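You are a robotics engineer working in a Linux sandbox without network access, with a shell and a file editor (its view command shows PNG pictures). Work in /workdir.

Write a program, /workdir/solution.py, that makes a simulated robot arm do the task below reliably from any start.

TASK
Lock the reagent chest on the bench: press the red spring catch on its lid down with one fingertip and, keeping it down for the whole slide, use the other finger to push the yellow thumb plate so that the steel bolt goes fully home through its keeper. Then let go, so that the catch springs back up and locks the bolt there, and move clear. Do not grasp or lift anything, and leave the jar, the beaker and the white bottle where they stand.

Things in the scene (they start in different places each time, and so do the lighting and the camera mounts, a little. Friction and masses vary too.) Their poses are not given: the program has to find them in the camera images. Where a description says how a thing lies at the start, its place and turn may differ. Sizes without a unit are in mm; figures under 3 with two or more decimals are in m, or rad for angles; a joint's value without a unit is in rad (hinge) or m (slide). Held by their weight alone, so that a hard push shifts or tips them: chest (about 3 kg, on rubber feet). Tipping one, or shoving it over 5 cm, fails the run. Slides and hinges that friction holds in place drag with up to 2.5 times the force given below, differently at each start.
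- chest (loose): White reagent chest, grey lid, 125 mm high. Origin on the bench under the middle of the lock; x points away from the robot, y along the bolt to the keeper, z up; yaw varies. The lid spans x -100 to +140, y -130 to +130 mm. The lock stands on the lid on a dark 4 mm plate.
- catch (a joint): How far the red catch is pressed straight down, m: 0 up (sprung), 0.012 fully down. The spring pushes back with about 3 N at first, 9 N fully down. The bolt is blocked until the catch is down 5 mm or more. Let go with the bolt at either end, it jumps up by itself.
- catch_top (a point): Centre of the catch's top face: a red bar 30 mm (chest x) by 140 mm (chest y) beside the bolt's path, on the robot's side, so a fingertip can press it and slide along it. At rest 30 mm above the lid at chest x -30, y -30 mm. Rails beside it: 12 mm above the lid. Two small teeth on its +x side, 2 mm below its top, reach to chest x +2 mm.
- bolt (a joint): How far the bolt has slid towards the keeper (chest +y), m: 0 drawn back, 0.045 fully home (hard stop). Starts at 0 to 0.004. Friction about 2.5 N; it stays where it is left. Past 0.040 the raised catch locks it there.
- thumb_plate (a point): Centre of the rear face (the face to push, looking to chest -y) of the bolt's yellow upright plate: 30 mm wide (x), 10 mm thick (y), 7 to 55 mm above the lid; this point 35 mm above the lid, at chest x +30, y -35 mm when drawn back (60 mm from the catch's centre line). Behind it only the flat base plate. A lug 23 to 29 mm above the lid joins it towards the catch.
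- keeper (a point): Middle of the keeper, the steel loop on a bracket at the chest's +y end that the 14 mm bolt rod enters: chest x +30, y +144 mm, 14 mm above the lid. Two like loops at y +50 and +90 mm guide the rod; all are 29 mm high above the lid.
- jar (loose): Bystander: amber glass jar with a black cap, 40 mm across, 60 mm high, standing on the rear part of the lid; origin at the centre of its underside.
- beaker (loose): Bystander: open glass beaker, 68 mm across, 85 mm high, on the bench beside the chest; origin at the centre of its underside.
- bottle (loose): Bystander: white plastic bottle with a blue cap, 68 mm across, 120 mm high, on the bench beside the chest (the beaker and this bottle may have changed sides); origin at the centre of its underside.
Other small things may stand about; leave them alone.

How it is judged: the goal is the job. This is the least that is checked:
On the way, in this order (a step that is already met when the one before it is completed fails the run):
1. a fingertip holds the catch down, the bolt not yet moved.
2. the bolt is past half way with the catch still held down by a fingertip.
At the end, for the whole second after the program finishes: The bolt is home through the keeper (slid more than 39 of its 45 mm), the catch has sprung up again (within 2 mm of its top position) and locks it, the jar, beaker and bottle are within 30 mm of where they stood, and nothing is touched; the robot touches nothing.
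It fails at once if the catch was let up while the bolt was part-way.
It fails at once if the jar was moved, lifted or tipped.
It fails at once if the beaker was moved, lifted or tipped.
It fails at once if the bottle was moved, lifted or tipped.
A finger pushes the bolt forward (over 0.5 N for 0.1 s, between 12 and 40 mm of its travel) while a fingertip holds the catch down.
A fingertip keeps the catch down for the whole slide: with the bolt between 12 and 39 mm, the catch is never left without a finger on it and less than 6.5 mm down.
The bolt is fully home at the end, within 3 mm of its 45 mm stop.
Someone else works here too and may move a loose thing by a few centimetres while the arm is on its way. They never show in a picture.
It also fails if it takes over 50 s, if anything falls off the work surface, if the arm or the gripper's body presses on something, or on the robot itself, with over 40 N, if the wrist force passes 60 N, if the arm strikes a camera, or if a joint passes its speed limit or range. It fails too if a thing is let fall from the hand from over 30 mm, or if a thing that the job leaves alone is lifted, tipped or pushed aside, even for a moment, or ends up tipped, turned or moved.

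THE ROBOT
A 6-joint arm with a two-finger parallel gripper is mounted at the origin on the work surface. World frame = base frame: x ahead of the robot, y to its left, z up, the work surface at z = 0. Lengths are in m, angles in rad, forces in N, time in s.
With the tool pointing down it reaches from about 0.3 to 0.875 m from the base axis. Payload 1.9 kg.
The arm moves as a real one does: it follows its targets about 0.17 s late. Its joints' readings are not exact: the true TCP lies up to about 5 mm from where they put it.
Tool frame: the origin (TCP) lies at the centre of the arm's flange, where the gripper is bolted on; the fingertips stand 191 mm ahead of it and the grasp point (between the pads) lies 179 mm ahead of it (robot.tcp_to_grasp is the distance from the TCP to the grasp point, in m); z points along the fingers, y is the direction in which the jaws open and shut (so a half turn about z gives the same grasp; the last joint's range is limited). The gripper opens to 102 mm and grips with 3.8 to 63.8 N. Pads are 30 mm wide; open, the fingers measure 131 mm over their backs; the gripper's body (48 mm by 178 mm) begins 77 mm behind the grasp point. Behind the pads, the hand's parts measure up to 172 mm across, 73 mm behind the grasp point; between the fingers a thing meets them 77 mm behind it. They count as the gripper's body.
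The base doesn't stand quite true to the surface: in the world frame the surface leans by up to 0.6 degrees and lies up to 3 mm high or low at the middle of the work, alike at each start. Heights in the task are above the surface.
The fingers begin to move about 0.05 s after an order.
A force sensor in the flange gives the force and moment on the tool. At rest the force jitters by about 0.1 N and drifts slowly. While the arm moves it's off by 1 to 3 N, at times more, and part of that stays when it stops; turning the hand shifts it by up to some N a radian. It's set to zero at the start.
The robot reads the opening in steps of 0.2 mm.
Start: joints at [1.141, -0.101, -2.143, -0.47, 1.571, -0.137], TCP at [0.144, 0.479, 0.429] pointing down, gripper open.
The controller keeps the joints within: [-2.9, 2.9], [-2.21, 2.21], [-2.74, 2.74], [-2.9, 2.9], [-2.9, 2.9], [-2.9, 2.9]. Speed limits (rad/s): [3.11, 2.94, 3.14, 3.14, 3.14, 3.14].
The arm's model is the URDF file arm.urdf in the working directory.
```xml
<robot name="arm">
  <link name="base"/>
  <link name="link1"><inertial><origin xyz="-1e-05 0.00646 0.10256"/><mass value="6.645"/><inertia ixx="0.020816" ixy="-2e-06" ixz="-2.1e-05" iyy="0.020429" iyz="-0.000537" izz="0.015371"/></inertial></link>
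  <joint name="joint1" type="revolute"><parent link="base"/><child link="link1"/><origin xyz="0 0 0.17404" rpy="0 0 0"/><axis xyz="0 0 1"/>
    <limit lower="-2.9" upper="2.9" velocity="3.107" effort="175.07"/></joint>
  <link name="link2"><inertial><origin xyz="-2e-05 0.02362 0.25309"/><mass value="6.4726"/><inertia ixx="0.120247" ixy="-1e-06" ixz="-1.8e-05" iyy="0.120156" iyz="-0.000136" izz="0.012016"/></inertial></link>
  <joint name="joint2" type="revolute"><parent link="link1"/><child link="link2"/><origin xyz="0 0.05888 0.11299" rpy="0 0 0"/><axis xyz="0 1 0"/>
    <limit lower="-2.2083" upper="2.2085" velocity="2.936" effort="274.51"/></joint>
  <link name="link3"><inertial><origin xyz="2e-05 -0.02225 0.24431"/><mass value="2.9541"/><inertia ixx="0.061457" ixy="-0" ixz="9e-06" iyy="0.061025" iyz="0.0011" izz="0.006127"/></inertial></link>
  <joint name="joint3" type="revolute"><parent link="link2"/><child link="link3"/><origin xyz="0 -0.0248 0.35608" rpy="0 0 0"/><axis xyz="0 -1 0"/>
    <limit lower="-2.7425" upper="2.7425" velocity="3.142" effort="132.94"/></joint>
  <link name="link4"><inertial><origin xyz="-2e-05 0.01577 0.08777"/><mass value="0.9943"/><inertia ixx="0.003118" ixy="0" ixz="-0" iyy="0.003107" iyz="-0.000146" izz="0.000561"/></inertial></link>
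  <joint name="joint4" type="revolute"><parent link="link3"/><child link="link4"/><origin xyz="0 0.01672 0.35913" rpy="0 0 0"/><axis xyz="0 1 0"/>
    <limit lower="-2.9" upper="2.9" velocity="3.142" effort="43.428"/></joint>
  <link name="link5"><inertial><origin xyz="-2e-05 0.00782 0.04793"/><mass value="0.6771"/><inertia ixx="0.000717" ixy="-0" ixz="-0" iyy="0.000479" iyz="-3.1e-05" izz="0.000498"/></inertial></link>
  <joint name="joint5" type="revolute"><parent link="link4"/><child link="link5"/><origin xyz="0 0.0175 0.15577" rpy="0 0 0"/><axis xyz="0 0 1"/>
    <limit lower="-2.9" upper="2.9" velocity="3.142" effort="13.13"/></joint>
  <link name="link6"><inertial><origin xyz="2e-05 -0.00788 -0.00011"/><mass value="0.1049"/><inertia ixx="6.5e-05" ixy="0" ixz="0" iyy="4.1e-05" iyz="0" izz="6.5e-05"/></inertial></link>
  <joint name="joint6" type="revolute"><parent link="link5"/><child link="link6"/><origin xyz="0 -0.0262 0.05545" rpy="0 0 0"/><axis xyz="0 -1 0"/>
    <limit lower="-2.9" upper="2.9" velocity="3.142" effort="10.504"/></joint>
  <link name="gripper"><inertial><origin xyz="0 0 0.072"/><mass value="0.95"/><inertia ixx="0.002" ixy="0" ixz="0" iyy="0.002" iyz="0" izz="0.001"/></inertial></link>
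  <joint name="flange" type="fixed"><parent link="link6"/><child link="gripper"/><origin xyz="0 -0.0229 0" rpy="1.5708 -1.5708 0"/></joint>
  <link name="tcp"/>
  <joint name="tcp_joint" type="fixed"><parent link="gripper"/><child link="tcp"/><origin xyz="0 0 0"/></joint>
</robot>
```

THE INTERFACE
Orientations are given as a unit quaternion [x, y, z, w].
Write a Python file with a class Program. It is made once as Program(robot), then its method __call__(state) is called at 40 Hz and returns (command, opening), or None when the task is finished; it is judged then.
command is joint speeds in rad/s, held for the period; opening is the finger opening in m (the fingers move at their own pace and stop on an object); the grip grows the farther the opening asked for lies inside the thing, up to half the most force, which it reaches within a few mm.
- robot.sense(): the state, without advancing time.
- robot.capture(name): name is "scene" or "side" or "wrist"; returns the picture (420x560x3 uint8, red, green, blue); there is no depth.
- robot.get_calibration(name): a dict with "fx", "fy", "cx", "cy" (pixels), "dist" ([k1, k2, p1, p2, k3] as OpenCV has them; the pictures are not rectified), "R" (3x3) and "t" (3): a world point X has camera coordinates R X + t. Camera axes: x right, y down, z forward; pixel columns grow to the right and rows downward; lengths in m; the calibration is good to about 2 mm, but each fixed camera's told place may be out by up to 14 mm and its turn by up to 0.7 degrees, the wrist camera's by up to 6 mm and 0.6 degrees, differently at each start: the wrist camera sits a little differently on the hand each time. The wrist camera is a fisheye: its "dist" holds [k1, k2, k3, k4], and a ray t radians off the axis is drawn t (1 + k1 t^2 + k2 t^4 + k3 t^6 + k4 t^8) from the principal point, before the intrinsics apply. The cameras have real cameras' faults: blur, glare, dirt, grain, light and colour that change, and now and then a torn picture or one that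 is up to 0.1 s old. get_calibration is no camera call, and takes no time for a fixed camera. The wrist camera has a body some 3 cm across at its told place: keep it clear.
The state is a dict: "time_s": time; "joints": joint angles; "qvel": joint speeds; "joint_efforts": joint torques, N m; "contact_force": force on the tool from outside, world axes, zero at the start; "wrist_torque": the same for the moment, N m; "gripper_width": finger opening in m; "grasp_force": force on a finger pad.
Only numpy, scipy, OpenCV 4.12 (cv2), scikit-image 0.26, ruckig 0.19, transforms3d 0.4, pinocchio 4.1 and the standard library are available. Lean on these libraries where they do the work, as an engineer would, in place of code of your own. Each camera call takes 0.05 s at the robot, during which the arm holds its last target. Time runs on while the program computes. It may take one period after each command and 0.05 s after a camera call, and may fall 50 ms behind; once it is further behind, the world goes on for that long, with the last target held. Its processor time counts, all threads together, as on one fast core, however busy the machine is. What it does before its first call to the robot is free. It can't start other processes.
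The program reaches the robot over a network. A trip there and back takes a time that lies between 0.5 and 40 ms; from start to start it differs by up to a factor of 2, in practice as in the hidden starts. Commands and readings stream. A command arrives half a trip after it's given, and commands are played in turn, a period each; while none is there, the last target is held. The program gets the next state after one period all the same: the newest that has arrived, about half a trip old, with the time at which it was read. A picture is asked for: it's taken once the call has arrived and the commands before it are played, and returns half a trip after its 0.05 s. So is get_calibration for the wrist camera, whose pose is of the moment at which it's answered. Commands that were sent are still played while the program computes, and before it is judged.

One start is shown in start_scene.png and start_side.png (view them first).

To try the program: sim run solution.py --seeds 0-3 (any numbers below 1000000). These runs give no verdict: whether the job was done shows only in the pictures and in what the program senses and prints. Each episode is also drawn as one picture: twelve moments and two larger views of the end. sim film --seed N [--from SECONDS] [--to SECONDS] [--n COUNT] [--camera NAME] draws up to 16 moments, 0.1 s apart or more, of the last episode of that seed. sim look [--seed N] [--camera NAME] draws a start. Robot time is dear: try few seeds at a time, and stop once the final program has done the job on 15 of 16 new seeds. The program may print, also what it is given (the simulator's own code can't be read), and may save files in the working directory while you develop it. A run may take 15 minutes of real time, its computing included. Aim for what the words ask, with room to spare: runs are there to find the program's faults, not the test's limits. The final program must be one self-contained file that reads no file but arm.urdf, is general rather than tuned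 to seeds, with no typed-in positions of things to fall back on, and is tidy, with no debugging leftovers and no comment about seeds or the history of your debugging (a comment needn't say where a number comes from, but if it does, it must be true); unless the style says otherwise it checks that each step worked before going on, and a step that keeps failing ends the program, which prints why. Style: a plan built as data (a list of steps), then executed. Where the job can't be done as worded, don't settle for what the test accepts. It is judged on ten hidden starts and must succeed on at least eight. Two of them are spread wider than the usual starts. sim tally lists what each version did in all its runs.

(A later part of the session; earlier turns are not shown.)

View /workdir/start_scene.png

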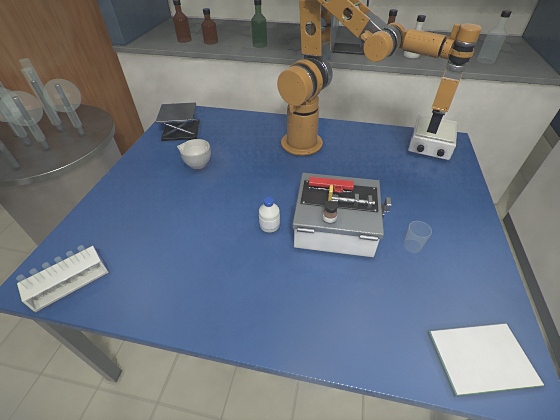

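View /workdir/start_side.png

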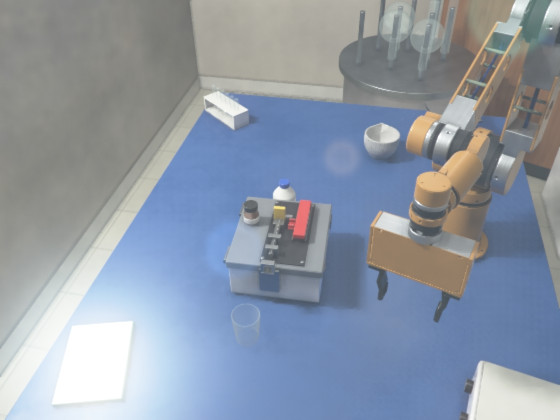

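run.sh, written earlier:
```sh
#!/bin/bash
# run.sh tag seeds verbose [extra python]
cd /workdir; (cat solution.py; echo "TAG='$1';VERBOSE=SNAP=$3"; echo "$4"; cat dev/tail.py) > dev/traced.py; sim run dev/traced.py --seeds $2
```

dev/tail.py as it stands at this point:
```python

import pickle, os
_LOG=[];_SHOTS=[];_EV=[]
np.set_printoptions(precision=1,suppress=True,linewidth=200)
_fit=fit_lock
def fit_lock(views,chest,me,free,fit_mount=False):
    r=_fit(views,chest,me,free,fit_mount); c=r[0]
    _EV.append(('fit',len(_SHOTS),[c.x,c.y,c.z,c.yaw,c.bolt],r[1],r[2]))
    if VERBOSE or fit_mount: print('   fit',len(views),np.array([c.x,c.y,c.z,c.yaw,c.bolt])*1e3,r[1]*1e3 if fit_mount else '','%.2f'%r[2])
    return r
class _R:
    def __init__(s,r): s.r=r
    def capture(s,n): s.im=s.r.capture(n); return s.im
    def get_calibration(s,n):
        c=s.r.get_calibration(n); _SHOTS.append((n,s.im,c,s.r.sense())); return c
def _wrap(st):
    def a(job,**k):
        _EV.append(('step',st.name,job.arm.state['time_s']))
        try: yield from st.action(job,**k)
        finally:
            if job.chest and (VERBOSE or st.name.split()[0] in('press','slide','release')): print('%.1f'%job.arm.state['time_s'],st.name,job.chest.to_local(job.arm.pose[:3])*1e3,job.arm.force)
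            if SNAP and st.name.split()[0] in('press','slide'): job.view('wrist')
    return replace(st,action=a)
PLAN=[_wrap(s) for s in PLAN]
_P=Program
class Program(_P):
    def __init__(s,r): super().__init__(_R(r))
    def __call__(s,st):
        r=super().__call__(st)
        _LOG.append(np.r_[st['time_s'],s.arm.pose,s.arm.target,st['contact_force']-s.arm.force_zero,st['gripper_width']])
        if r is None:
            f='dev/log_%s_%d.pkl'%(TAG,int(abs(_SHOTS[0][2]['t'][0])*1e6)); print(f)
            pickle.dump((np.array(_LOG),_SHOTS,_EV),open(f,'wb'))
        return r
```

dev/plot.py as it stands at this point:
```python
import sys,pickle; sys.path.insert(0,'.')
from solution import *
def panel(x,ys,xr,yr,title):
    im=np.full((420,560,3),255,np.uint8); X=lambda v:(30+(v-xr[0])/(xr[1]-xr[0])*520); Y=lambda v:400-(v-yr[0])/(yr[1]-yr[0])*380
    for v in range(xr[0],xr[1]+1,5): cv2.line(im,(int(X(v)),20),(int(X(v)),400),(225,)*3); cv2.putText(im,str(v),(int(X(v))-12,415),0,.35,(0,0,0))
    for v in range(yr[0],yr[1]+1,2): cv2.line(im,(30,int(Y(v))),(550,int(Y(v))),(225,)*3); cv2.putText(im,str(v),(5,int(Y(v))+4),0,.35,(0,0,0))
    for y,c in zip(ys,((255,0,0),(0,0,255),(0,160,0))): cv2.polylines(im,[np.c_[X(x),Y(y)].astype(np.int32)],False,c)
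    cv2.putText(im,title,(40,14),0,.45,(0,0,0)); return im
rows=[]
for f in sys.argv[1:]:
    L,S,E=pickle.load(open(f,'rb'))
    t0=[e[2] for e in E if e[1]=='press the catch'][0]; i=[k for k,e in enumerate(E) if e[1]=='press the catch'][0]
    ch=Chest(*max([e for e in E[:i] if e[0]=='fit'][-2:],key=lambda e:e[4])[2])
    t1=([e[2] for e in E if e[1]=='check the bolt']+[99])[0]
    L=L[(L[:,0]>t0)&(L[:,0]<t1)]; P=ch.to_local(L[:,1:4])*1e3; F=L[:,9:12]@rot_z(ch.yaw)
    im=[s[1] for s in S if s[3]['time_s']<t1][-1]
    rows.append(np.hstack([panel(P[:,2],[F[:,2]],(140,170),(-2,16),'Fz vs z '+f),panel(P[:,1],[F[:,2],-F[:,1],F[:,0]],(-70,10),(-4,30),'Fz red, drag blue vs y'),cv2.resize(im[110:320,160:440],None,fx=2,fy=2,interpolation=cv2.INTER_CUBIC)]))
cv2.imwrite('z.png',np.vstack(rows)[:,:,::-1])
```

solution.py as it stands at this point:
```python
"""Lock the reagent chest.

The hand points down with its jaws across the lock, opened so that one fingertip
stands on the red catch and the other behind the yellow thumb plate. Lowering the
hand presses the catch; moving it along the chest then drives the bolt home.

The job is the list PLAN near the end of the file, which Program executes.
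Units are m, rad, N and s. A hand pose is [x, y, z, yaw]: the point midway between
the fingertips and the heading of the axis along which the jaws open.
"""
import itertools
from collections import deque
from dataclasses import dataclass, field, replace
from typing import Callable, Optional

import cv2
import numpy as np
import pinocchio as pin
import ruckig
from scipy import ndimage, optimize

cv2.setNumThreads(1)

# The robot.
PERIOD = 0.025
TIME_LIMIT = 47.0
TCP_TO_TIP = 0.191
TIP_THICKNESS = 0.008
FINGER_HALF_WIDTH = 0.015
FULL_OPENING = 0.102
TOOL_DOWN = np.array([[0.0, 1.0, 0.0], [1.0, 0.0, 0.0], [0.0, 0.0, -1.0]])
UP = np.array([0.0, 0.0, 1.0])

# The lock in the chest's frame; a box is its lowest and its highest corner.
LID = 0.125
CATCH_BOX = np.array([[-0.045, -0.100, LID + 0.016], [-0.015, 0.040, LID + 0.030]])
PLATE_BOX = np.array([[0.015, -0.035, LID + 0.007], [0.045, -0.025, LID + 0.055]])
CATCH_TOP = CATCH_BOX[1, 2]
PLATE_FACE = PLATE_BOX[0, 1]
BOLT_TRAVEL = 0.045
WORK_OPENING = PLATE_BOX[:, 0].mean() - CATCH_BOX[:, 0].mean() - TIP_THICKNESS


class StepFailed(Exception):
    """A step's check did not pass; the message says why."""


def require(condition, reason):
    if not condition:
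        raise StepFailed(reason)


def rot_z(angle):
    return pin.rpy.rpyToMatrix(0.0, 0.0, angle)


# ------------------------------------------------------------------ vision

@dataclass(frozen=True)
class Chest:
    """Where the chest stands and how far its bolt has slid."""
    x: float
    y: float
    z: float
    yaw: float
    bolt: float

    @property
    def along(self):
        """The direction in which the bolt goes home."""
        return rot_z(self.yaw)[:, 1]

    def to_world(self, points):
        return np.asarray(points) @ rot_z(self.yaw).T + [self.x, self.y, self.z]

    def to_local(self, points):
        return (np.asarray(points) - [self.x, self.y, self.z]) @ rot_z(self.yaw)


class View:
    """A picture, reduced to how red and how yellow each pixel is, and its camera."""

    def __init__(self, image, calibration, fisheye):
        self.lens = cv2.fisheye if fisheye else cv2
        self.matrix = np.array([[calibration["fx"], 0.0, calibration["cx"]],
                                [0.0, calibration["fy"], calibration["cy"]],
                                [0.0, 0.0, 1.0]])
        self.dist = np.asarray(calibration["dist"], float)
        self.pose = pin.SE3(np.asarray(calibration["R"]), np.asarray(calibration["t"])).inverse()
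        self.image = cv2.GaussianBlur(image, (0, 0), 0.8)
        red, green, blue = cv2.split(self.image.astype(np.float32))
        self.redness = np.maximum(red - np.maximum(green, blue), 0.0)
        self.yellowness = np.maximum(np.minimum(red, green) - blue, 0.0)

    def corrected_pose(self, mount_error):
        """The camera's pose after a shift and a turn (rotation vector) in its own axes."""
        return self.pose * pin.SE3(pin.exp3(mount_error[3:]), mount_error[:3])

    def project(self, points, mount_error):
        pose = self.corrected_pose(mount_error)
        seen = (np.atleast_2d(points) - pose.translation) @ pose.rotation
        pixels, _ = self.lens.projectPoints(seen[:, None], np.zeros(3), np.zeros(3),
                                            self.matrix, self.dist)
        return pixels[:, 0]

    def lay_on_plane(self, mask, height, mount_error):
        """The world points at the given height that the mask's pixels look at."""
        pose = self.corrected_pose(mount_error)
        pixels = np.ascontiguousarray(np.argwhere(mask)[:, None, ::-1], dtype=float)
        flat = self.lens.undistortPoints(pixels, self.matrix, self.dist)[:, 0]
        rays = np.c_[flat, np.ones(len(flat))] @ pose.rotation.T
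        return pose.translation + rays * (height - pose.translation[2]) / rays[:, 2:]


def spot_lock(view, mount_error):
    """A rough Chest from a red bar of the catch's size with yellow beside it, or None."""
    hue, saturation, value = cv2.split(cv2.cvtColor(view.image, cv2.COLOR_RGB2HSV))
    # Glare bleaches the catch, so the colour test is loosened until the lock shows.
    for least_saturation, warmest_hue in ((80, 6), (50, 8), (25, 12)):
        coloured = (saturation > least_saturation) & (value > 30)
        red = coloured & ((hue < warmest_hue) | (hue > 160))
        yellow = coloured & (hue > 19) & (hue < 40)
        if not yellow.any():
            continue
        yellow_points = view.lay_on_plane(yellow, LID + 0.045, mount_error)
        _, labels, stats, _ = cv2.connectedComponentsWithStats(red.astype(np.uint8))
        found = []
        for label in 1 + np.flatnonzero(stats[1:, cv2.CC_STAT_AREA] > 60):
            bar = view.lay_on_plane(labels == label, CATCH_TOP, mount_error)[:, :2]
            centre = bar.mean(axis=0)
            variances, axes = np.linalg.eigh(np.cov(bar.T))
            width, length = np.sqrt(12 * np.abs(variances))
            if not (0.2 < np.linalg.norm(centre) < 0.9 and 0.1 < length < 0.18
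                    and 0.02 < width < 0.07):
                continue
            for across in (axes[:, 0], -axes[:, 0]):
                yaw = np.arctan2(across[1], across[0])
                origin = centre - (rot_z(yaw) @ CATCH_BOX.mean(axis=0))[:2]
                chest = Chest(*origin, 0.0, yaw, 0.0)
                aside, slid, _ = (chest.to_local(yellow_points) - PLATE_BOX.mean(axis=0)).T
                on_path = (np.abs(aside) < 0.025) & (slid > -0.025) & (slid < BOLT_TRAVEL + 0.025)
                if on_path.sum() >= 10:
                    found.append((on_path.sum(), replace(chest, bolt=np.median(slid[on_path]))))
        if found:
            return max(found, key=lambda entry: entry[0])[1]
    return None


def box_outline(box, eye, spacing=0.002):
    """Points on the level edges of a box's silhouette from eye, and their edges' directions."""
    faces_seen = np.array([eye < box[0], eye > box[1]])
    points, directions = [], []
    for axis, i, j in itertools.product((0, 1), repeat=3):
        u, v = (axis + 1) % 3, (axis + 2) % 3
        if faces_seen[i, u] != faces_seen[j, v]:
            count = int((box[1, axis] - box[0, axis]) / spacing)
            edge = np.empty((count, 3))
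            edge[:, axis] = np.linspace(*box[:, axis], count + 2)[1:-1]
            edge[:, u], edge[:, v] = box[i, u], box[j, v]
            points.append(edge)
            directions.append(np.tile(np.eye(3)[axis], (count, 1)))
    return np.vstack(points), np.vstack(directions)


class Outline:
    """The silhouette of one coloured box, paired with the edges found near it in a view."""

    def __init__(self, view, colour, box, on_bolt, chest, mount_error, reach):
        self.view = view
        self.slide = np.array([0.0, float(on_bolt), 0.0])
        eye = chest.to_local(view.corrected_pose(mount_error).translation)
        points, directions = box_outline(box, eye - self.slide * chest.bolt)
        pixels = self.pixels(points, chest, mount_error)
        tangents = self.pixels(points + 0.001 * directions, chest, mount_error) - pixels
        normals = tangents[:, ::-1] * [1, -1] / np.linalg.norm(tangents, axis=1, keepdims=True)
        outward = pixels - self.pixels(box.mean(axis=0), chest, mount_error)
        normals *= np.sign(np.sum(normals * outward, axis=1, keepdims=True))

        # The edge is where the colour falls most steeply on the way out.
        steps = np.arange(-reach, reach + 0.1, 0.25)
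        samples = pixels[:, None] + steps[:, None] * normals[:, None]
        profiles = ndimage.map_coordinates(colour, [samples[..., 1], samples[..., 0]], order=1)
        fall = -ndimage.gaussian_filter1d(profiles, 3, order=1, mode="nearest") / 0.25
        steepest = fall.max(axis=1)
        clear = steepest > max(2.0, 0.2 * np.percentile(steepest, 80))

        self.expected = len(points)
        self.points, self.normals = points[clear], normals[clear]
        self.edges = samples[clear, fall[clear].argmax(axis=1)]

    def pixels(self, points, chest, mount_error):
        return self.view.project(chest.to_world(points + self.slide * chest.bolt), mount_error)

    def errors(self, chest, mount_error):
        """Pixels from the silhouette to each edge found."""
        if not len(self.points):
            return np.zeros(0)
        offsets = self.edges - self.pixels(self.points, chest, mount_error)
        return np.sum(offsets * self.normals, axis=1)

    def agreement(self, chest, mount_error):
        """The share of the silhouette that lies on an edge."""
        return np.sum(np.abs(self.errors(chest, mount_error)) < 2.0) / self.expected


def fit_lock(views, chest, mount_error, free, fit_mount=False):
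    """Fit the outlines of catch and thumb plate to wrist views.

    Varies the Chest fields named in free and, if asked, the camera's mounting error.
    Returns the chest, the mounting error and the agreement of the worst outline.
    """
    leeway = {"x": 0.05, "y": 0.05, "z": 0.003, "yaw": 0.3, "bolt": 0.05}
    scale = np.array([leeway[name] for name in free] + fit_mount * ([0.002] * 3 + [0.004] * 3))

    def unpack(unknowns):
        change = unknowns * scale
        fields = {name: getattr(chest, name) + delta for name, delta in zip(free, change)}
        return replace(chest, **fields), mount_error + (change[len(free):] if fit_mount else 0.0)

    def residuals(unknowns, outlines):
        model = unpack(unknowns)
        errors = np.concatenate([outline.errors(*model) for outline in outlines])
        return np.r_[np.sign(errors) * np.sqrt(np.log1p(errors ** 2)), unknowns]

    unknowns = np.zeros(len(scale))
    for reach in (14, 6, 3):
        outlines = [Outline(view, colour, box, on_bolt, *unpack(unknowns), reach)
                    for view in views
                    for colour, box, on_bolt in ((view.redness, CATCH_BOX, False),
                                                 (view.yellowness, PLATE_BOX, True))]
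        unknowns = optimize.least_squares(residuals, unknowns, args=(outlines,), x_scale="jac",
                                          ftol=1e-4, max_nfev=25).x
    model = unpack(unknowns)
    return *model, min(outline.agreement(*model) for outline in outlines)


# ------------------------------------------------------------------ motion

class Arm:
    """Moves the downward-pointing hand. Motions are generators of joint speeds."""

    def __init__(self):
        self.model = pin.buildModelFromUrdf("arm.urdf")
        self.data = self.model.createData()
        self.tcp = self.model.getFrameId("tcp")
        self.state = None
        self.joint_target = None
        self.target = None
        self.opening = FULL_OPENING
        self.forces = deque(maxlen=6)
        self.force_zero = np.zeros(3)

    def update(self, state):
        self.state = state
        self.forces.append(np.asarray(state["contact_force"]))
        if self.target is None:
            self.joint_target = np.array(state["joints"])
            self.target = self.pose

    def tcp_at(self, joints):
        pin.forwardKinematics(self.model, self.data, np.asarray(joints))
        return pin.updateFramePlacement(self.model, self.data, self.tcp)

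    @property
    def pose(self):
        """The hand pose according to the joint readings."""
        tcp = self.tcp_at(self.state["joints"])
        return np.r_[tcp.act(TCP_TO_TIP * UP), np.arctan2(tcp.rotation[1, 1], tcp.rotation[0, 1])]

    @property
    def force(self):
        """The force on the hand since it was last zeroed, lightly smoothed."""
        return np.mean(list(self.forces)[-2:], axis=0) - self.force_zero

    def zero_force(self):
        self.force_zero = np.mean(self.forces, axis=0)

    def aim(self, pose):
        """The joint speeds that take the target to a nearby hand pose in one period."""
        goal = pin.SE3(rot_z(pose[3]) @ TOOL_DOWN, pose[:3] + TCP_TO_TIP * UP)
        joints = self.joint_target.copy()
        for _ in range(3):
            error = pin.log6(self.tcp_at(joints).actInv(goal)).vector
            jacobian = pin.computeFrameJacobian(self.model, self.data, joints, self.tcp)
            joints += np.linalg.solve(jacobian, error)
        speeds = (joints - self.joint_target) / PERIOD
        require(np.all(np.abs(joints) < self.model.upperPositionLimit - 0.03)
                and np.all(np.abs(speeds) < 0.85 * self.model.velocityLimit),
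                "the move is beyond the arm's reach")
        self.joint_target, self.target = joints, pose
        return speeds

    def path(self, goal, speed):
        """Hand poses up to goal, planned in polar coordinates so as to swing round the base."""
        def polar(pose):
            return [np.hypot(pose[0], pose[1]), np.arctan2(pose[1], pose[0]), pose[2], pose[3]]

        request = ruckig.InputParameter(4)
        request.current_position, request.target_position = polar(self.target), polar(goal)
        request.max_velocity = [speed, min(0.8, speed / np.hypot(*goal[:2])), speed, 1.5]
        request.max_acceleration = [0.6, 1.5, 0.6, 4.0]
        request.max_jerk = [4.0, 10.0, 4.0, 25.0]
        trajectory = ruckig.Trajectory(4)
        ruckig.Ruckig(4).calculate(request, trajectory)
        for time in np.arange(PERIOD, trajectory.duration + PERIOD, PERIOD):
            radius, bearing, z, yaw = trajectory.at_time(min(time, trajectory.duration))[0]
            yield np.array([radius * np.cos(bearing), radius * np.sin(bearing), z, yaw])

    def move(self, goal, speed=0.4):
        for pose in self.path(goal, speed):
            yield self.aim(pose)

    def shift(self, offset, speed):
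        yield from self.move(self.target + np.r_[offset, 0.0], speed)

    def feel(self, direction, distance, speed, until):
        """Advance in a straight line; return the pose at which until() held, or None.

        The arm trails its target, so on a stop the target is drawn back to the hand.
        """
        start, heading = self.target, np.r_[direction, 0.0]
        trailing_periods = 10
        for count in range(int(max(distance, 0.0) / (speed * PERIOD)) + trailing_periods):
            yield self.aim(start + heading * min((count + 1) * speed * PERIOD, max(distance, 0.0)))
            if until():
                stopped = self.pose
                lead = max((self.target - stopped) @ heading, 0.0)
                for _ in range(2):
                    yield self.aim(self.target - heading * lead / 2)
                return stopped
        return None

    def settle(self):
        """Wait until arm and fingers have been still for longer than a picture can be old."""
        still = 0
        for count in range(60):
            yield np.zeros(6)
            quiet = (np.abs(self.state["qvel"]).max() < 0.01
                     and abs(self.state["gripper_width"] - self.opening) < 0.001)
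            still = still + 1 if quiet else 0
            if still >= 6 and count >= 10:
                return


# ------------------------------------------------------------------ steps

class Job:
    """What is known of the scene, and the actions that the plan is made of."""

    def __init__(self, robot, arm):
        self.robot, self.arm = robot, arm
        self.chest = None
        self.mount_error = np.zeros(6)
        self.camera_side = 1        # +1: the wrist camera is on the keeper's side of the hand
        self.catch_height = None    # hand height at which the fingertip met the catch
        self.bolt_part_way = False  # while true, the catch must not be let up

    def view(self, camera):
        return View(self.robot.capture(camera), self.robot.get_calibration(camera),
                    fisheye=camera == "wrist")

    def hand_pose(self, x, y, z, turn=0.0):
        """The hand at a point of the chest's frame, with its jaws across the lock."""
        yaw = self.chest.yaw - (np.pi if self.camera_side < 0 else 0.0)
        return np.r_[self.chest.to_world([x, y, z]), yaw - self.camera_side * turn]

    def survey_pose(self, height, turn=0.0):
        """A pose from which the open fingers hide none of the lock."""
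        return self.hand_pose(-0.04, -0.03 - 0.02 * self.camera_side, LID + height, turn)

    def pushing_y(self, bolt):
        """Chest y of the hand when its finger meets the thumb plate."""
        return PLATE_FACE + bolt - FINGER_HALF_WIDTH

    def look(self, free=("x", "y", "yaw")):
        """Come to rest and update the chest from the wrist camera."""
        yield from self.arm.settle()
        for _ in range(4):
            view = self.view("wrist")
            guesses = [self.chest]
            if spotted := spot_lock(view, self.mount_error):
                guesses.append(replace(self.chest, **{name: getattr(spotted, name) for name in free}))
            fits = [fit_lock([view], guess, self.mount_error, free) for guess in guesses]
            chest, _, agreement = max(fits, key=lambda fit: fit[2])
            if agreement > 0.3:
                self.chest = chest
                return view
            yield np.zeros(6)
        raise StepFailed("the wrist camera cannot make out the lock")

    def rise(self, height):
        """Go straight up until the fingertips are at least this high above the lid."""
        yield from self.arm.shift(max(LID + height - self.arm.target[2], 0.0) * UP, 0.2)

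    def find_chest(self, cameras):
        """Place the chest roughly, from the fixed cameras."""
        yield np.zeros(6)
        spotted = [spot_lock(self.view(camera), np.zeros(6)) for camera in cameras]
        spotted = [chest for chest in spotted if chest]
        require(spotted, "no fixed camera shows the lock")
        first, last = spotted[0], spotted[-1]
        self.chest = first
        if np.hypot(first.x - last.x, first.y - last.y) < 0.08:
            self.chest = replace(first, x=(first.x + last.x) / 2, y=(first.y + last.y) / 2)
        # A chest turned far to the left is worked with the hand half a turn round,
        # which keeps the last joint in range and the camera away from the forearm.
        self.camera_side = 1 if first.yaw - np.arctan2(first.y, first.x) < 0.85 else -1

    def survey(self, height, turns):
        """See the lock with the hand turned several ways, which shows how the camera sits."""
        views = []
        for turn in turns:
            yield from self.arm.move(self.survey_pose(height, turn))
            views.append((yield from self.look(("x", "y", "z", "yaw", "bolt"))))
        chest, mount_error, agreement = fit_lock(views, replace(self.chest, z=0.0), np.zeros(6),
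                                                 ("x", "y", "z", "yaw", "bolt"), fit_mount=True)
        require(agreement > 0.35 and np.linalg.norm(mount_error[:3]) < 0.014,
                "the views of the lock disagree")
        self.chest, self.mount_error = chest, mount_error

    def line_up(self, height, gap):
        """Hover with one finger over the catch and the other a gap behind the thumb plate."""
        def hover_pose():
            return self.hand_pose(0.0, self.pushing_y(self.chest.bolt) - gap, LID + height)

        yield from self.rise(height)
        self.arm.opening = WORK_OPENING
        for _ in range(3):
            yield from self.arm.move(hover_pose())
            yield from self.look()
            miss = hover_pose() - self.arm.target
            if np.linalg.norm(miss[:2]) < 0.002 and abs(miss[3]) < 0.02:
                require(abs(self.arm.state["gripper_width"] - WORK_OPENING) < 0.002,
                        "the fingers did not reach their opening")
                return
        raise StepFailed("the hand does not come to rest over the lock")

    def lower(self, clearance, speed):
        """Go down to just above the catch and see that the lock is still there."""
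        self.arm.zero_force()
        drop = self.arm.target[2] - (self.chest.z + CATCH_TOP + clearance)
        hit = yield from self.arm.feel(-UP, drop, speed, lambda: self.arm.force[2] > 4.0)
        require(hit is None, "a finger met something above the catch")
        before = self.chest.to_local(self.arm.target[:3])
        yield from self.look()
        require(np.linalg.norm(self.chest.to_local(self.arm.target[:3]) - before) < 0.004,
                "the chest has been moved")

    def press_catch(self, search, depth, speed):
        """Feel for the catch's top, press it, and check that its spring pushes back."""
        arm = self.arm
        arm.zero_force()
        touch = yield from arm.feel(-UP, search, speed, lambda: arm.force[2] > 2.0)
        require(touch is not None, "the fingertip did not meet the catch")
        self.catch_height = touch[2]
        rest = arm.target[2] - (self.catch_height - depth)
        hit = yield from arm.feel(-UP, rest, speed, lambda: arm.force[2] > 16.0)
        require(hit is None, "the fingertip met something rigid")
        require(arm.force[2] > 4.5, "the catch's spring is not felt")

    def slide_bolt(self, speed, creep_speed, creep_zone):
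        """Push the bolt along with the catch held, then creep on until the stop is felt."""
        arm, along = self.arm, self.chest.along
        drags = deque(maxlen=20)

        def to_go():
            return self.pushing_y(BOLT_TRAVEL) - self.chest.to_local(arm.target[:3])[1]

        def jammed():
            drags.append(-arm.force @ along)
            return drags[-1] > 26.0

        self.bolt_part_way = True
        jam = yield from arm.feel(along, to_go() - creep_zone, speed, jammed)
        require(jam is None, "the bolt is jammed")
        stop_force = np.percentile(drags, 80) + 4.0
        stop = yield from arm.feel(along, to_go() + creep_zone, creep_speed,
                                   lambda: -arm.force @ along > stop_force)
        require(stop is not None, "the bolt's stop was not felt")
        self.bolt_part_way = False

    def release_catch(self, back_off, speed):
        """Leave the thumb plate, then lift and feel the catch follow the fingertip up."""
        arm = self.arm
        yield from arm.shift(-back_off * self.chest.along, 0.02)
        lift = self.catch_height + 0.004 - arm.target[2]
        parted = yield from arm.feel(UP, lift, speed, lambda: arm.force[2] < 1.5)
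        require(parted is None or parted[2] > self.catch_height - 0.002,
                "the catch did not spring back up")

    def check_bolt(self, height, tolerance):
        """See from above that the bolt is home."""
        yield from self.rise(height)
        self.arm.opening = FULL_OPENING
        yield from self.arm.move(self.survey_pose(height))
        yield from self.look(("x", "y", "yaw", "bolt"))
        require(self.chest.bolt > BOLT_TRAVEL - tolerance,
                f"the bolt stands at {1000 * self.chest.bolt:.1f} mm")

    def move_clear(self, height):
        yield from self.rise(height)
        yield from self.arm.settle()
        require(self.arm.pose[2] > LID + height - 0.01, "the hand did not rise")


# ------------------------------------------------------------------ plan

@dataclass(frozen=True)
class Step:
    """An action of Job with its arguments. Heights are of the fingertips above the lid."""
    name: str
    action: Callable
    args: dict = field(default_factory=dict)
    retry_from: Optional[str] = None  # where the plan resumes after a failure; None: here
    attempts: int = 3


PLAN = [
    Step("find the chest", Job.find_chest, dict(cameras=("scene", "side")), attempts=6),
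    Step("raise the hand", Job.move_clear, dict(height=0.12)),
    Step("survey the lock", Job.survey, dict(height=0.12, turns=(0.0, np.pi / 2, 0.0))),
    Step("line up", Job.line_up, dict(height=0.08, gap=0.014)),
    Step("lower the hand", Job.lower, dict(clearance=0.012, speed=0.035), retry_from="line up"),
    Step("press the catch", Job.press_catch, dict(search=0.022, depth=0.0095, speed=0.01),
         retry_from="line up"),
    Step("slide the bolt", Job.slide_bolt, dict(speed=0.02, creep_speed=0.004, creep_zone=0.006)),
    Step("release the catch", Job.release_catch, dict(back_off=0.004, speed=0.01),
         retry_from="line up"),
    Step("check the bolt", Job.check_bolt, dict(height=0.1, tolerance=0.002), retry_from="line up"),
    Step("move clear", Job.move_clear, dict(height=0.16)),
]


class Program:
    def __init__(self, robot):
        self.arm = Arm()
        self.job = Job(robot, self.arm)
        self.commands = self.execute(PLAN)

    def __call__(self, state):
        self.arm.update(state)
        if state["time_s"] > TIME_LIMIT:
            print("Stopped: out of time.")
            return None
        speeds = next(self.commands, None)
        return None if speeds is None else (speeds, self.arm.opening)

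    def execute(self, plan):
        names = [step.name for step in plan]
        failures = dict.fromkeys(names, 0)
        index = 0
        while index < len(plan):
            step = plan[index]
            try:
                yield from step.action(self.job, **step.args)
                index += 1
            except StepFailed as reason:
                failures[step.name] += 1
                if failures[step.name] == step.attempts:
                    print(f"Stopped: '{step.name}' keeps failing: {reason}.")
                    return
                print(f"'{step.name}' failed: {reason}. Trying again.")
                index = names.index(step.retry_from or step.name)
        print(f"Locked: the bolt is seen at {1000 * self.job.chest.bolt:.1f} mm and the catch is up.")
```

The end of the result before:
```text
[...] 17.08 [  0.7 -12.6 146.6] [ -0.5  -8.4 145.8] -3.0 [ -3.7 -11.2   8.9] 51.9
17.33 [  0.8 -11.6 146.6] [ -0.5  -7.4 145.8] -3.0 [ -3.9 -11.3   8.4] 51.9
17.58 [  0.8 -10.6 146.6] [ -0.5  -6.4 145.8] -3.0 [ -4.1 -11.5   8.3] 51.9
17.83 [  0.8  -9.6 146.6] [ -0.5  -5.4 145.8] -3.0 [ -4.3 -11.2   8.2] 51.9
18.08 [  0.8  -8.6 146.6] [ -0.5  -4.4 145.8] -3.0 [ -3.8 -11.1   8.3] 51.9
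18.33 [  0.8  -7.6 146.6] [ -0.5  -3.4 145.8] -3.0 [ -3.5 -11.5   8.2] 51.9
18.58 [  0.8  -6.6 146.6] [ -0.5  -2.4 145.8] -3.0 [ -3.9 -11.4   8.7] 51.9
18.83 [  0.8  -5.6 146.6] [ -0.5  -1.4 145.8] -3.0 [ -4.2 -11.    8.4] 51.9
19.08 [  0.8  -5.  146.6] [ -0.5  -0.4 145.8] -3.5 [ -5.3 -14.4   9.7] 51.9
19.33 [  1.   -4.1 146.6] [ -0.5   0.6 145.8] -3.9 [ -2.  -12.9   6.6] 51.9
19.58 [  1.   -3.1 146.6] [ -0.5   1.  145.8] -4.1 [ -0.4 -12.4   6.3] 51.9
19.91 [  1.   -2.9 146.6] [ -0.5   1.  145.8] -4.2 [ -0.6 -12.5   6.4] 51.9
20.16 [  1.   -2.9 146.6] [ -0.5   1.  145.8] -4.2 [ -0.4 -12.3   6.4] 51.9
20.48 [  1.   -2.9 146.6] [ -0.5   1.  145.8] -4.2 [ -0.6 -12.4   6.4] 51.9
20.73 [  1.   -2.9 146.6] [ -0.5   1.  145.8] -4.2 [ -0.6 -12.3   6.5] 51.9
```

```bash
cd /workdir; python3 - <<'E'
s=open('solution.py').read()
def rep(a,b):
    global s
    assert s.count(a)==1,a
    s=s.replace(a,b)
def between(a,b,new):
    global s
    i=s.index(a); j=s.index(b,i); s=s[:i]+new+s[j:]
between("The hand points down with","The job is the list",'''The hand points down, with one fingertip on the red catch and the other finger
behind the yellow thumb plate. Lowering the hand presses the catch. The hand then
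pivots on that fingertip, its opening changing so that the other finger follows the
bolt's line. Rubbing the fingertip along the catch instead would about double the
sideways load on the chest, which is nearly enough to drag it over the bench.

''')
rep("WORK_OPENING = PLATE_BOX[:, 0].mean() - CATCH_BOX[:, 0].mean() - TIP_THICKNESS\n",
    "PRESS_X = CATCH_BOX[:, 0].mean()\nPUSH_X = PLATE_BOX[:, 0].mean() - TIP_THICKNESS / 2\n")
rep("FULL_OPENING = 0.102\n","FULL_OPENING = 0.102\nFINGER_LEAD = 5  # periods by which the fingers follow an order sooner than the arm\nMOST_LEFT_TURN = 1.05  # of the hand from its bearing, to keep the last joint in range\n")
rep('''"""Where the chest stands and how far its bolt has slid."""''','''"""Where the chest stands, how far its bolt has slid and how far its catch is down."""''')
rep('''    bolt: float

''','''    bolt: float
    catch: float = 0.0

''')
rep('''    def __init__(self, view, colour, box, on_bolt, chest, mount_error, reach):
        self.view = view
        self.slide = np.array([0.0, float(on_bolt), 0.0])
''','''    def __init__(self, view, part, chest, mount_error, reach):
        self.view, self.part = view, part
        colour, box = (view.redness, CATCH_BOX) if part == "catch" else (view.yellowness, PLATE_BOX)
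''')
rep("The silhouette of one coloured box, paired with the edges found near it in a view.",'The silhouette of the "catch" or the "plate", paired with the edges near it in a view.')
rep("eye - self.slide * chest.bolt","eye - self.travel(chest)")
rep('''    def pixels(self, points, chest, mount_error):
        return self.view.project(chest.to_world(points + self.slide * chest.bolt), mount_error)''','''    def travel(self, chest):
        return [0.0, 0.0, -chest.catch] if self.part == "catch" else [0.0, chest.bolt, 0.0]

    def pixels(self, points, chest, mount_error):
        return self.view.project(chest.to_world(points + self.travel(chest)), mount_error)''')
between("        outlines = [Outline(","        unknowns = optimize",'''        outlines = [Outline(view, part, *unpack(unknowns), reach)
                    for view in views for part in ("catch", "plate")]
''')
between("    def shift(self","    def settle",'''    def feel(self, height, speed, until):
        """Go straight up or down to a height; stop early, and return True, if until() holds."""
        start = self.target
        count = int(abs(height - start[2]) / (speed * PERIOD)) + 1
        catching_up = [height] * 10
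        for z in [*np.linspace(start[2], height, count + 1)[1:], *catching_up]:
            yield self.aim(np.r_[start[:2], z, start[3]])
            if until():
                # The arm trails its target, so the target is drawn back to the hand.
                for back in np.linspace(z, self.pose[2], 3)[1:]:
                    yield self.aim(np.r_[start[:2], back, start[3]])
                return True
        return False

''')
between("# ------------------------------------------------------------------ steps","    def look(self",'''class Stroke:
    """The pivoting motion, in the chest's frame.

    A place on the stroke is named by the bolt travel at which the leading edge of
    the pushing pad would touch the thumb plate. The hand's turn is measured from
    jaws square across the lock, and grows to end_turn as the bolt comes home.
    """

    def __init__(self, end_turn):
        self.end_turn = end_turn
        ahead = (PUSH_X - PRESS_X) * np.tan(end_turn) + FINGER_HALF_WIDTH / np.cos(end_turn)
        self.pivot = np.array([PRESS_X, PLATE_FACE + BOLT_TRAVEL - ahead])

    def at(self, chest, place, z):
        """The hand pose and the opening for a place on the stroke, at world height z."""
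        dx, dy = np.array([PUSH_X, PLATE_FACE + place]) - self.pivot
        span = np.sqrt(dx ** 2 + dy ** 2 - FINGER_HALF_WIDTH ** 2)
        turn = np.arctan2(dy, dx) - np.arctan2(FINGER_HALF_WIDTH, span)
        opening = span - TIP_THICKNESS / 2
        middle = np.r_[self.pivot, 0.0] + rot_z(turn)[:, 0] * (span - opening / 2)
        return np.r_[chest.to_world(middle)[:2], z, chest.yaw + turn], opening


def spring_top(samples):
    """The height at which the catch's spring sets in, from (height, upward force) samples."""
    heights, forces = np.array(samples).T
    tops = np.arange(heights.min(), heights.max() + 0.0001, 0.0001)
    depths = tops[:, None] - heights
    spring = (depths > 0) * (3.0 + 500.0 * depths)
    return tops[np.argmin(np.var(forces - spring, axis=1))]


# ------------------------------------------------------------------ steps

class Job:
    """What is known of the scene, and the actions that the plan is made of."""

    def __init__(self, robot, arm):
        self.robot, self.arm = robot, arm
        self.chest = None
        self.mount_error = np.zeros(6)
        self.stroke = None
        self.place = None         # where on the stroke the hand has been sent
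        self.catch_height = None  # hand height at which the fingertip meets the catch

    def view(self, camera):
        return View(self.robot.capture(camera), self.robot.get_calibration(camera),
                    fisheye=camera == "wrist")

    def survey_pose(self, height, turn):
        """A pose from which the wrist camera sees the whole lock past the open fingers."""
        return np.r_[self.chest.to_world([-0.04, -0.05, 0.0])[:2], LID + height,
                     self.chest.yaw + min(turn, self.stroke.end_turn)]

''')
between("    def rise(self","# ------------------------------------------------------------------ plan",'''    def rise(self, height):
        """Go straight up until the fingertips are at least this high above the lid."""
        x, y, z, yaw = self.arm.target
        yield from self.arm.move(np.array([x, y, max(z, LID + height), yaw]), speed=0.2)
        self.chest = replace(self.chest, catch=0.0)

    def swing(self, place, speed, until=lambda: False):
        """Pivot to a place on the stroke; stop early, and return True, if until() holds."""
        arm, z = self.arm, self.arm.target[2]
        openings = deque([arm.opening] * FINGER_LEAD)
        count = int(abs(place - self.place) / (speed * PERIOD)) + 1
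        catching_up = [place] * 10
        for step in [*np.linspace(self.place, place, count + 1)[1:], *catching_up]:
            pose, opening = self.stroke.at(self.chest, step, z)
            openings.append(opening)
            self.place, arm.opening = step, openings.popleft()
            yield arm.aim(pose)
            if until():
                return True
        return False

    def find_chest(self, cameras):
        """Place the chest roughly, from the fixed cameras, and choose the stroke."""
        yield np.zeros(6)
        spotted = [spot_lock(self.view(camera), np.zeros(6)) for camera in cameras]
        spotted = [chest for chest in spotted if chest]
        require(spotted, "no fixed camera shows the lock")
        first, last = spotted[0], spotted[-1]
        self.chest = first
        if np.hypot(first.x - last.x, first.y - last.y) < 0.08:
            self.chest = replace(first, x=(first.x + last.x) / 2, y=(first.y + last.y) / 2)
        x, y, _ = self.chest.to_world(CATCH_BOX.mean(axis=0))
        turn_left = MOST_LEFT_TURN - (self.chest.yaw - np.arctan2(y, x))
        require(turn_left > -0.55, "the chest is turned too far for the wrist")
        self.stroke = Stroke(min(turn_left, 0.0))

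    def survey(self, height, turns):
        """See the lock with the hand turned several ways, which shows how the camera sits."""
        free = ("x", "y", "z", "yaw", "bolt")
        views = []
        for turn in turns:
            yield from self.arm.move(self.survey_pose(height, turn))
            views.append((yield from self.look(free)))
        chest, mount_error, agreement = fit_lock(views, replace(self.chest, z=0.0), np.zeros(6),
                                                 free, fit_mount=True)
        require(agreement > 0.35 and np.linalg.norm(mount_error[:3]) < 0.012,
                "the views of the lock disagree")
        self.chest, self.mount_error = chest, mount_error

    def line_up(self, height, gap):
        """Hover with one finger over the catch and the other a gap behind the thumb plate."""
        arm = self.arm
        yield from self.rise(height)
        self.place = self.chest.bolt - gap
        for _ in range(3):
            pose, arm.opening = self.stroke.at(self.chest, self.place, LID + height)
            yield from arm.move(pose)
            yield from self.look()
            miss = self.stroke.at(self.chest, self.place, LID + height)[0] - pose
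            if np.linalg.norm(miss[:2]) < 0.002 and abs(miss[3]) < 0.02:
                require(abs(arm.state["gripper_width"] - arm.opening) < 0.002,
                        "the fingers did not reach their opening")
                return
        raise StepFailed("the hand does not come to rest over the lock")

    def lower(self, clearance, speed):
        """Go down to just above the catch and see that the lock is still there."""
        arm = self.arm
        z = self.chest.z + CATCH_TOP + clearance
        arm.zero_force()
        hit = yield from arm.feel(z, speed, lambda: arm.force[2] > 4.0)
        require(not hit, "a finger met something above the catch")
        yield from self.look()
        pose, _ = self.stroke.at(self.chest, self.place, z)
        require(np.linalg.norm((pose - arm.target)[:2]) < 0.004, "the chest has been moved")
        yield from arm.move(pose)

    def press_catch(self, search, depth, speed):
        """Feel for the catch's top, press it, and check that its spring pushes back."""
        arm, samples = self.arm, []

        def touching():
            samples.append((arm.pose[2], arm.force[2]))
            return arm.force[2] > 4.0

        arm.zero_force()
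        seen_at = self.chest.z + CATCH_TOP
        touched = yield from arm.feel(seen_at - search, speed, touching)
        require(touched, "the fingertip did not meet the catch")
        self.catch_height = spring_top(samples)
        hit = yield from arm.feel(self.catch_height - depth, speed, lambda: arm.force[2] > 16.0)
        require(not hit, "the fingertip met something rigid")
        require(arm.force[2] > 4.5, "the catch's spring is not felt")
        self.chest = replace(self.chest, catch=self.catch_height - arm.pose[2])
        require(self.chest.catch > 0.0075, "the catch is not far enough down")

    def slide_bolt(self, speed, creep_speed, creep_zone, tolerance):
        """Push the bolt along, creep on to its stop, and see it home before letting go."""
        arm, drags = self.arm, deque(maxlen=10)

        def drag():
            drags.append(-arm.force @ self.chest.along)
            return drags[-1]

        jammed = yield from self.swing(BOLT_TRAVEL - creep_zone, speed, lambda: drag() > 20.0)
        if not jammed:
            stop_force = np.median(drags) + 5.0
            yield from self.swing(BOLT_TRAVEL + creep_zone, creep_speed, lambda: drag() > stop_force)
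        yield from self.swing(self.place - creep_zone, speed)
        yield from self.look(("x", "y", "yaw", "bolt"))
        require(self.chest.bolt > BOLT_TRAVEL - tolerance,
                f"the bolt stopped at {1000 * self.chest.bolt:.1f} mm")

    def release_catch(self, speed, tolerance):
        """Lift slowly and feel the catch follow the fingertip all the way up."""
        arm, samples = self.arm, []
        yield from arm.feel(self.catch_height + 0.005, speed,
                            lambda: samples.append((arm.pose[2], arm.force[2])))
        self.chest = replace(self.chest, catch=self.catch_height - spring_top(samples))
        require(self.chest.catch < tolerance, "the catch did not spring back up")

    def check_bolt(self, height, tolerance):
        """See from above that the bolt has stayed home."""
        yield from self.rise(height)
        self.arm.opening = FULL_OPENING
        yield from self.arm.move(self.survey_pose(height, 0.0))
        yield from self.look(("x", "y", "yaw", "bolt"))
        require(self.chest.bolt > BOLT_TRAVEL - tolerance,
                f"the bolt stands at {1000 * self.chest.bolt:.1f} mm")

    def move_clear(self, height):
        """Come to rest with the fingertips well above everything on the bench."""
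        yield from self.rise(height)
        yield from self.arm.settle()
        require(self.arm.pose[2] > LID + height - 0.01, "the hand did not rise")


''')
between('    Step("survey the lock"','    Step("move clear"','''    Step("survey the lock", Job.survey, dict(height=0.12, turns=(0.0, -np.pi / 2, -np.pi / 4))),
    Step("line up", Job.line_up, dict(height=0.08, gap=0.011)),
    Step("lower the hand", Job.lower, dict(clearance=0.012, speed=0.03), retry_from="line up"),
    Step("press the catch", Job.press_catch, dict(search=0.012, depth=0.0105, speed=0.01),
         retry_from="line up"),
    Step("slide the bolt", Job.slide_bolt,
         dict(speed=0.015, creep_speed=0.004, creep_zone=0.005, tolerance=0.002)),
    Step("release the catch", Job.release_catch, dict(speed=0.01, tolerance=0.002),
         retry_from="line up"),
    Step("check the bolt", Job.check_bolt, dict(height=0.1, tolerance=0.002), retry_from="line up"),
''')
open('solution.py','w').write(s)

t=open('dev/tail.py').read()
t=t.replace("job.arm.force)","job.arm.force,'place %.1f bolt %.1f catch %.1f'%((job.place or 0)*1e3,job.chest.bolt*1e3,job.chest.catch*1e3),np.array([job.chest.x,job.chest.y,job.chest.yaw])*1e3)").replace("in('press','slide','release')","in('press','slide','release','check')").replace("in('press','slide'):","in('press',):")
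t=t.replace("st['gripper_width']])","st['gripper_width'],s.job.place or 0,st['grasp_force'],st['wrist_torque'],st['joints']])")
open('dev/tail.py','w').write(t)
t=open('dev/plot.py').read()
t=t.replace("panel(P[:,1],[F[:,2],-F[:,1],F[:,0]],(-70,10),(-4,30),'Fz red, drag blue vs y')","panel(L[:,13]*1e3,[F[:,2],-F[:,1],F[:,0],L[:,14],-(L[:,17]-L[0,17])/.06],(-15,55),(-8,16),'Fz red, drag blue, Fx grn, pad blk, Mz/.06 vs place')").replace("(0,160,0))","(0,160,0),(0,0,0),(255,150,0))")
open('dev/plot.py','w').write(t)
E
dev/run.sh b 0-1 True; python3 dev/plot.py dev/log_b_*.pkl
```

View /workdir/z.png

```text
seed 0: ran (28.67 s, 0.38 s of it while the program computed)
  peaks (forces smoothed over 0.04 s; joint_speed as a share of its limit): {'wrist_N': 18.05, 'joint_speed': 0.46}
  printed:
    0.0 find the chest [-490.7  331.5  237.8] [ 0. -0.  0.] place 0.0 bolt 1.5 catch 0.0 [ 478.9  -10.2 -375.9]
    0.9 raise the hand [-490.7  331.9  245.6] [ 0.   0.3 -0.2] place 0.0 bolt 1.5 catch 0.0 [ 478.9  -10.2 -375.9]
       fit 1 [ 485.4  -33.9   -1.7 -296.9  -50.2]  0.05
       fit 1 [ 485.5  -34.    -1.9 -296.7    1.8]  0.88
       fit 1 [ 480.2  -29.4   -2.  -286.2    1.5]  0.99
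       fit 1 [ 480.2  -29.4   -2.  -286.4    1.5]  0.99
       fit 1 [ 482.4  -32.4   -1.6 -296.2    1.3]  0.99
       fit 1 [ 482.4  -32.4   -1.5 -296.2    1.3]  0.99
       fit 3 [ 485.4  -28.7   -2.2 -296.1    1.4] [-1.3 -1.2 -1.4 11.8 -2.4 -0.4] 0.93
    7.5 survey the lock [-43.7 -52.7 247.8] [ 5.2 -3.3 -0.2] place 0.0 bolt 1.4 catch 0.0 [ 485.4  -28.7 -296.1]
       fit 1 [ 485.4  -29.2   -2.2 -295.2    1.4]  0.72
       fit 1 [ 485.4  -29.1   -2.2 -295.3    1.4]  0.72
    8.8 line up [ -6.  -30.9 208.4] [ 4.9 -3.4 -0.2] place -9.6 bolt 1.4 catch 0.0 [ 485.4  -29.2 -295.2]
       fit 1 [ 485.4  -29.3   -2.2 -298.     1.4]  0.62
       fit 1 [ 485.4  -29.4   -2.2 -297.7    1.4]  0.62
    11.1 lower the hand [ -5.9 -30.6 167.6] [-0.   0.   0.3] place -9.6 bolt 1.4 catch 0.0 [ 485.4  -29.3 -298. ]
    13.8 press the catch [ -5.5 -31.2 146. ] [-3.1  1.4  7.1] place -9.6 bolt 1.4 catch 9.7 [ 485.4  -29.3 -298. ]
       fit 1 [ 485.5  -30.8   -2.2 -300.6  -10.1]  0.38
    20.4 slide the bolt [  0.9  -5.4 146.2] [-6.6  0.6  6.9] place 43.1 bolt -10.1 catch 9.7 [ 485.5  -30.8 -300.6]
    'slide the bolt' failed: the bolt stopped at -10.1 mm. Trying again.
       fit 1 [ 485.5  -30.5   -2.2 -298.   -11.7]  0.38
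    23.9 slide the bolt [  1.4  -6.9 146.2] [-6.   1.6  7. ] place 43.1 bolt -11.7 catch 9.7 [ 485.5  -30.5 -298. ]
    'slide the bolt' failed: the bolt stopped at -11.7 mm. Trying again.
       fit 1 [ 485.5  -30.5   -2.2 -297.1  -11.5]  0.38
    27.3 slide the bolt [  1.4  -6.6 146.2] [-5.9  1.4  6.8] place 43.1 bolt -11.5 catch 9.7 [ 485.5  -30.5 -297.1]
    Stopped: 'slide the bolt' keeps failing: the bolt stopped at -11.5 mm.
    dev/log_b_75207.pkl
seed 1: ran (28.09 s, 0.32 s of it while the program computed)
  peaks (forces smoothed over 0.04 s; joint_speed as a share of its limit): {'wrist_N': 11.75, 'joint_speed': 0.47}
  printed:
    0.0 find the chest [ 12.6 510.9 237.8] [ 0.1 -0.  -0.1] place 0.0 bolt -1.8 catch 0.0 [523.4 135.8 861. ]
    0.9 raise the hand [ 13.  511.  245.6] [ 0.1  0.1 -0.4] place 0.0 bolt -1.8 catch 0.0 [523.4 135.8 861. ]
       fit 1 [514.5 123.2  -1.7 865.    0.8]  0.65
       fit 1 [514.6 123.2  -1.7 864.9   1.4]  0.85
       fit 1 [509.7 126.7  -6.  862.2   3. ]  0.96
       fit 1 [509.7 127.5  -3.7 864.1   2.3]  0.98
       fit 1 [511.3 124.4  -3.  864.7   1.5]  1.00
       fit 1 [511.3 124.5  -2.7 864.7   1.5]  1.00
       fit 3 [514.8 128.1  -2.6 865.8   1.5] [ 3.2  0.4 -1.1 13.1  2.2 -0.5] 0.68
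    7.4 survey the lock [-43.4 -47.  248.3] [1.1 1.1 0.1] place 0.0 bolt 1.5 catch 0.0 [514.8 128.1 865.8]
       fit 1 [515.4 127.8  -2.6 861.7   1.5]  0.62
       fit 1 [515.4 127.8  -2.6 861.6   1.5]  0.62
    8.8 line up [ -6.1 -31.1 208.5] [ 1.   1.2 -0. ] place -9.5 bolt 1.5 catch 0.0 [515.4 127.8 861.7]
       fit 1 [515.3 127.7  -2.6 861.6   1.5]  0.62
       fit 1 [515.3 127.7  -2.6 861.5   1.5]  0.62
    11.0 lower the hand [ -5.7 -31.  167.6] [0.5 0.1 0.2] place -9.5 bolt 1.5 catch 0.0 [515.3 127.7 861.6]
    13.7 press the catch [ -5.7 -31.8 146.8] [-4.3 -0.   7.1] place -9.5 bolt 1.5 catch 9.6 [515.3 127.7 861.6]
       fit 1 [516.4 127.1  -2.6 862.7   1.5]  0.00
       fit 1 [516.4 127.   -2.6 862.7   1.5]  0.00
       fit 1 [516.4 127.   -2.6 863.    1.5]  0.00
       fit 1 [516.5 127.   -2.6 862.7   1.5]  0.00
    20.3 slide the bolt [  0.5  -6.5 147.2] [2.4 0.2 6.8] place 41.6 bolt 1.5 catch 9.6 [515.3 127.7 861.6]
    'slide the bolt' failed: the wrist camera cannot make out the lock. Trying again.
       fit 1 [516.3 126.9  -2.6 863.2   1.5]  0.00
       fit 1 [516.3 126.9  -2.6 863.4   1.5]  0.00
       fit 1 [516.3 126.9  -2.6 863.    1.5]  0.00
       fit 1 [516.3 126.9  -2.6 863.4   1.5]  0.00
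    23.5 slide the bolt [  0.7  -6.6 147.5] [3.4 1.3 6.9] place 41.4 bolt 1.5 catch 9.6 [515.3 127.7 861.6]
    'slide the bolt' failed: the wrist camera cannot make out the lock. Trying again.
       fit 1 [516.3 126.9  -2.6 862.7   1.5]  0.00
       fit 1 [516.2 126.9  -2.6 863.2   1.5]  0.00
       fit 1 [516.3 126.9  -2.6 862.6   1.5]  0.00
       fit 1 [516.3 126.9  -2.6 863.5   1.5]  0.00
    26.8 slide the bolt [  0.7  -6.6 147.4] [3.6 1.3 6.6] place 41.6 bolt 1.5 catch 9.6 [515.3 127.7 861.6]
    Stopped: 'slide the bolt' keeps failing: the wrist camera cannot make out the lock.
    dev/log_b_51852.pkl
seed 0 drawn, picture: /workdir/pics/film_6_0.png
seed 1 drawn, picture: /workdir/pics/film_6_1.png
2 run
```

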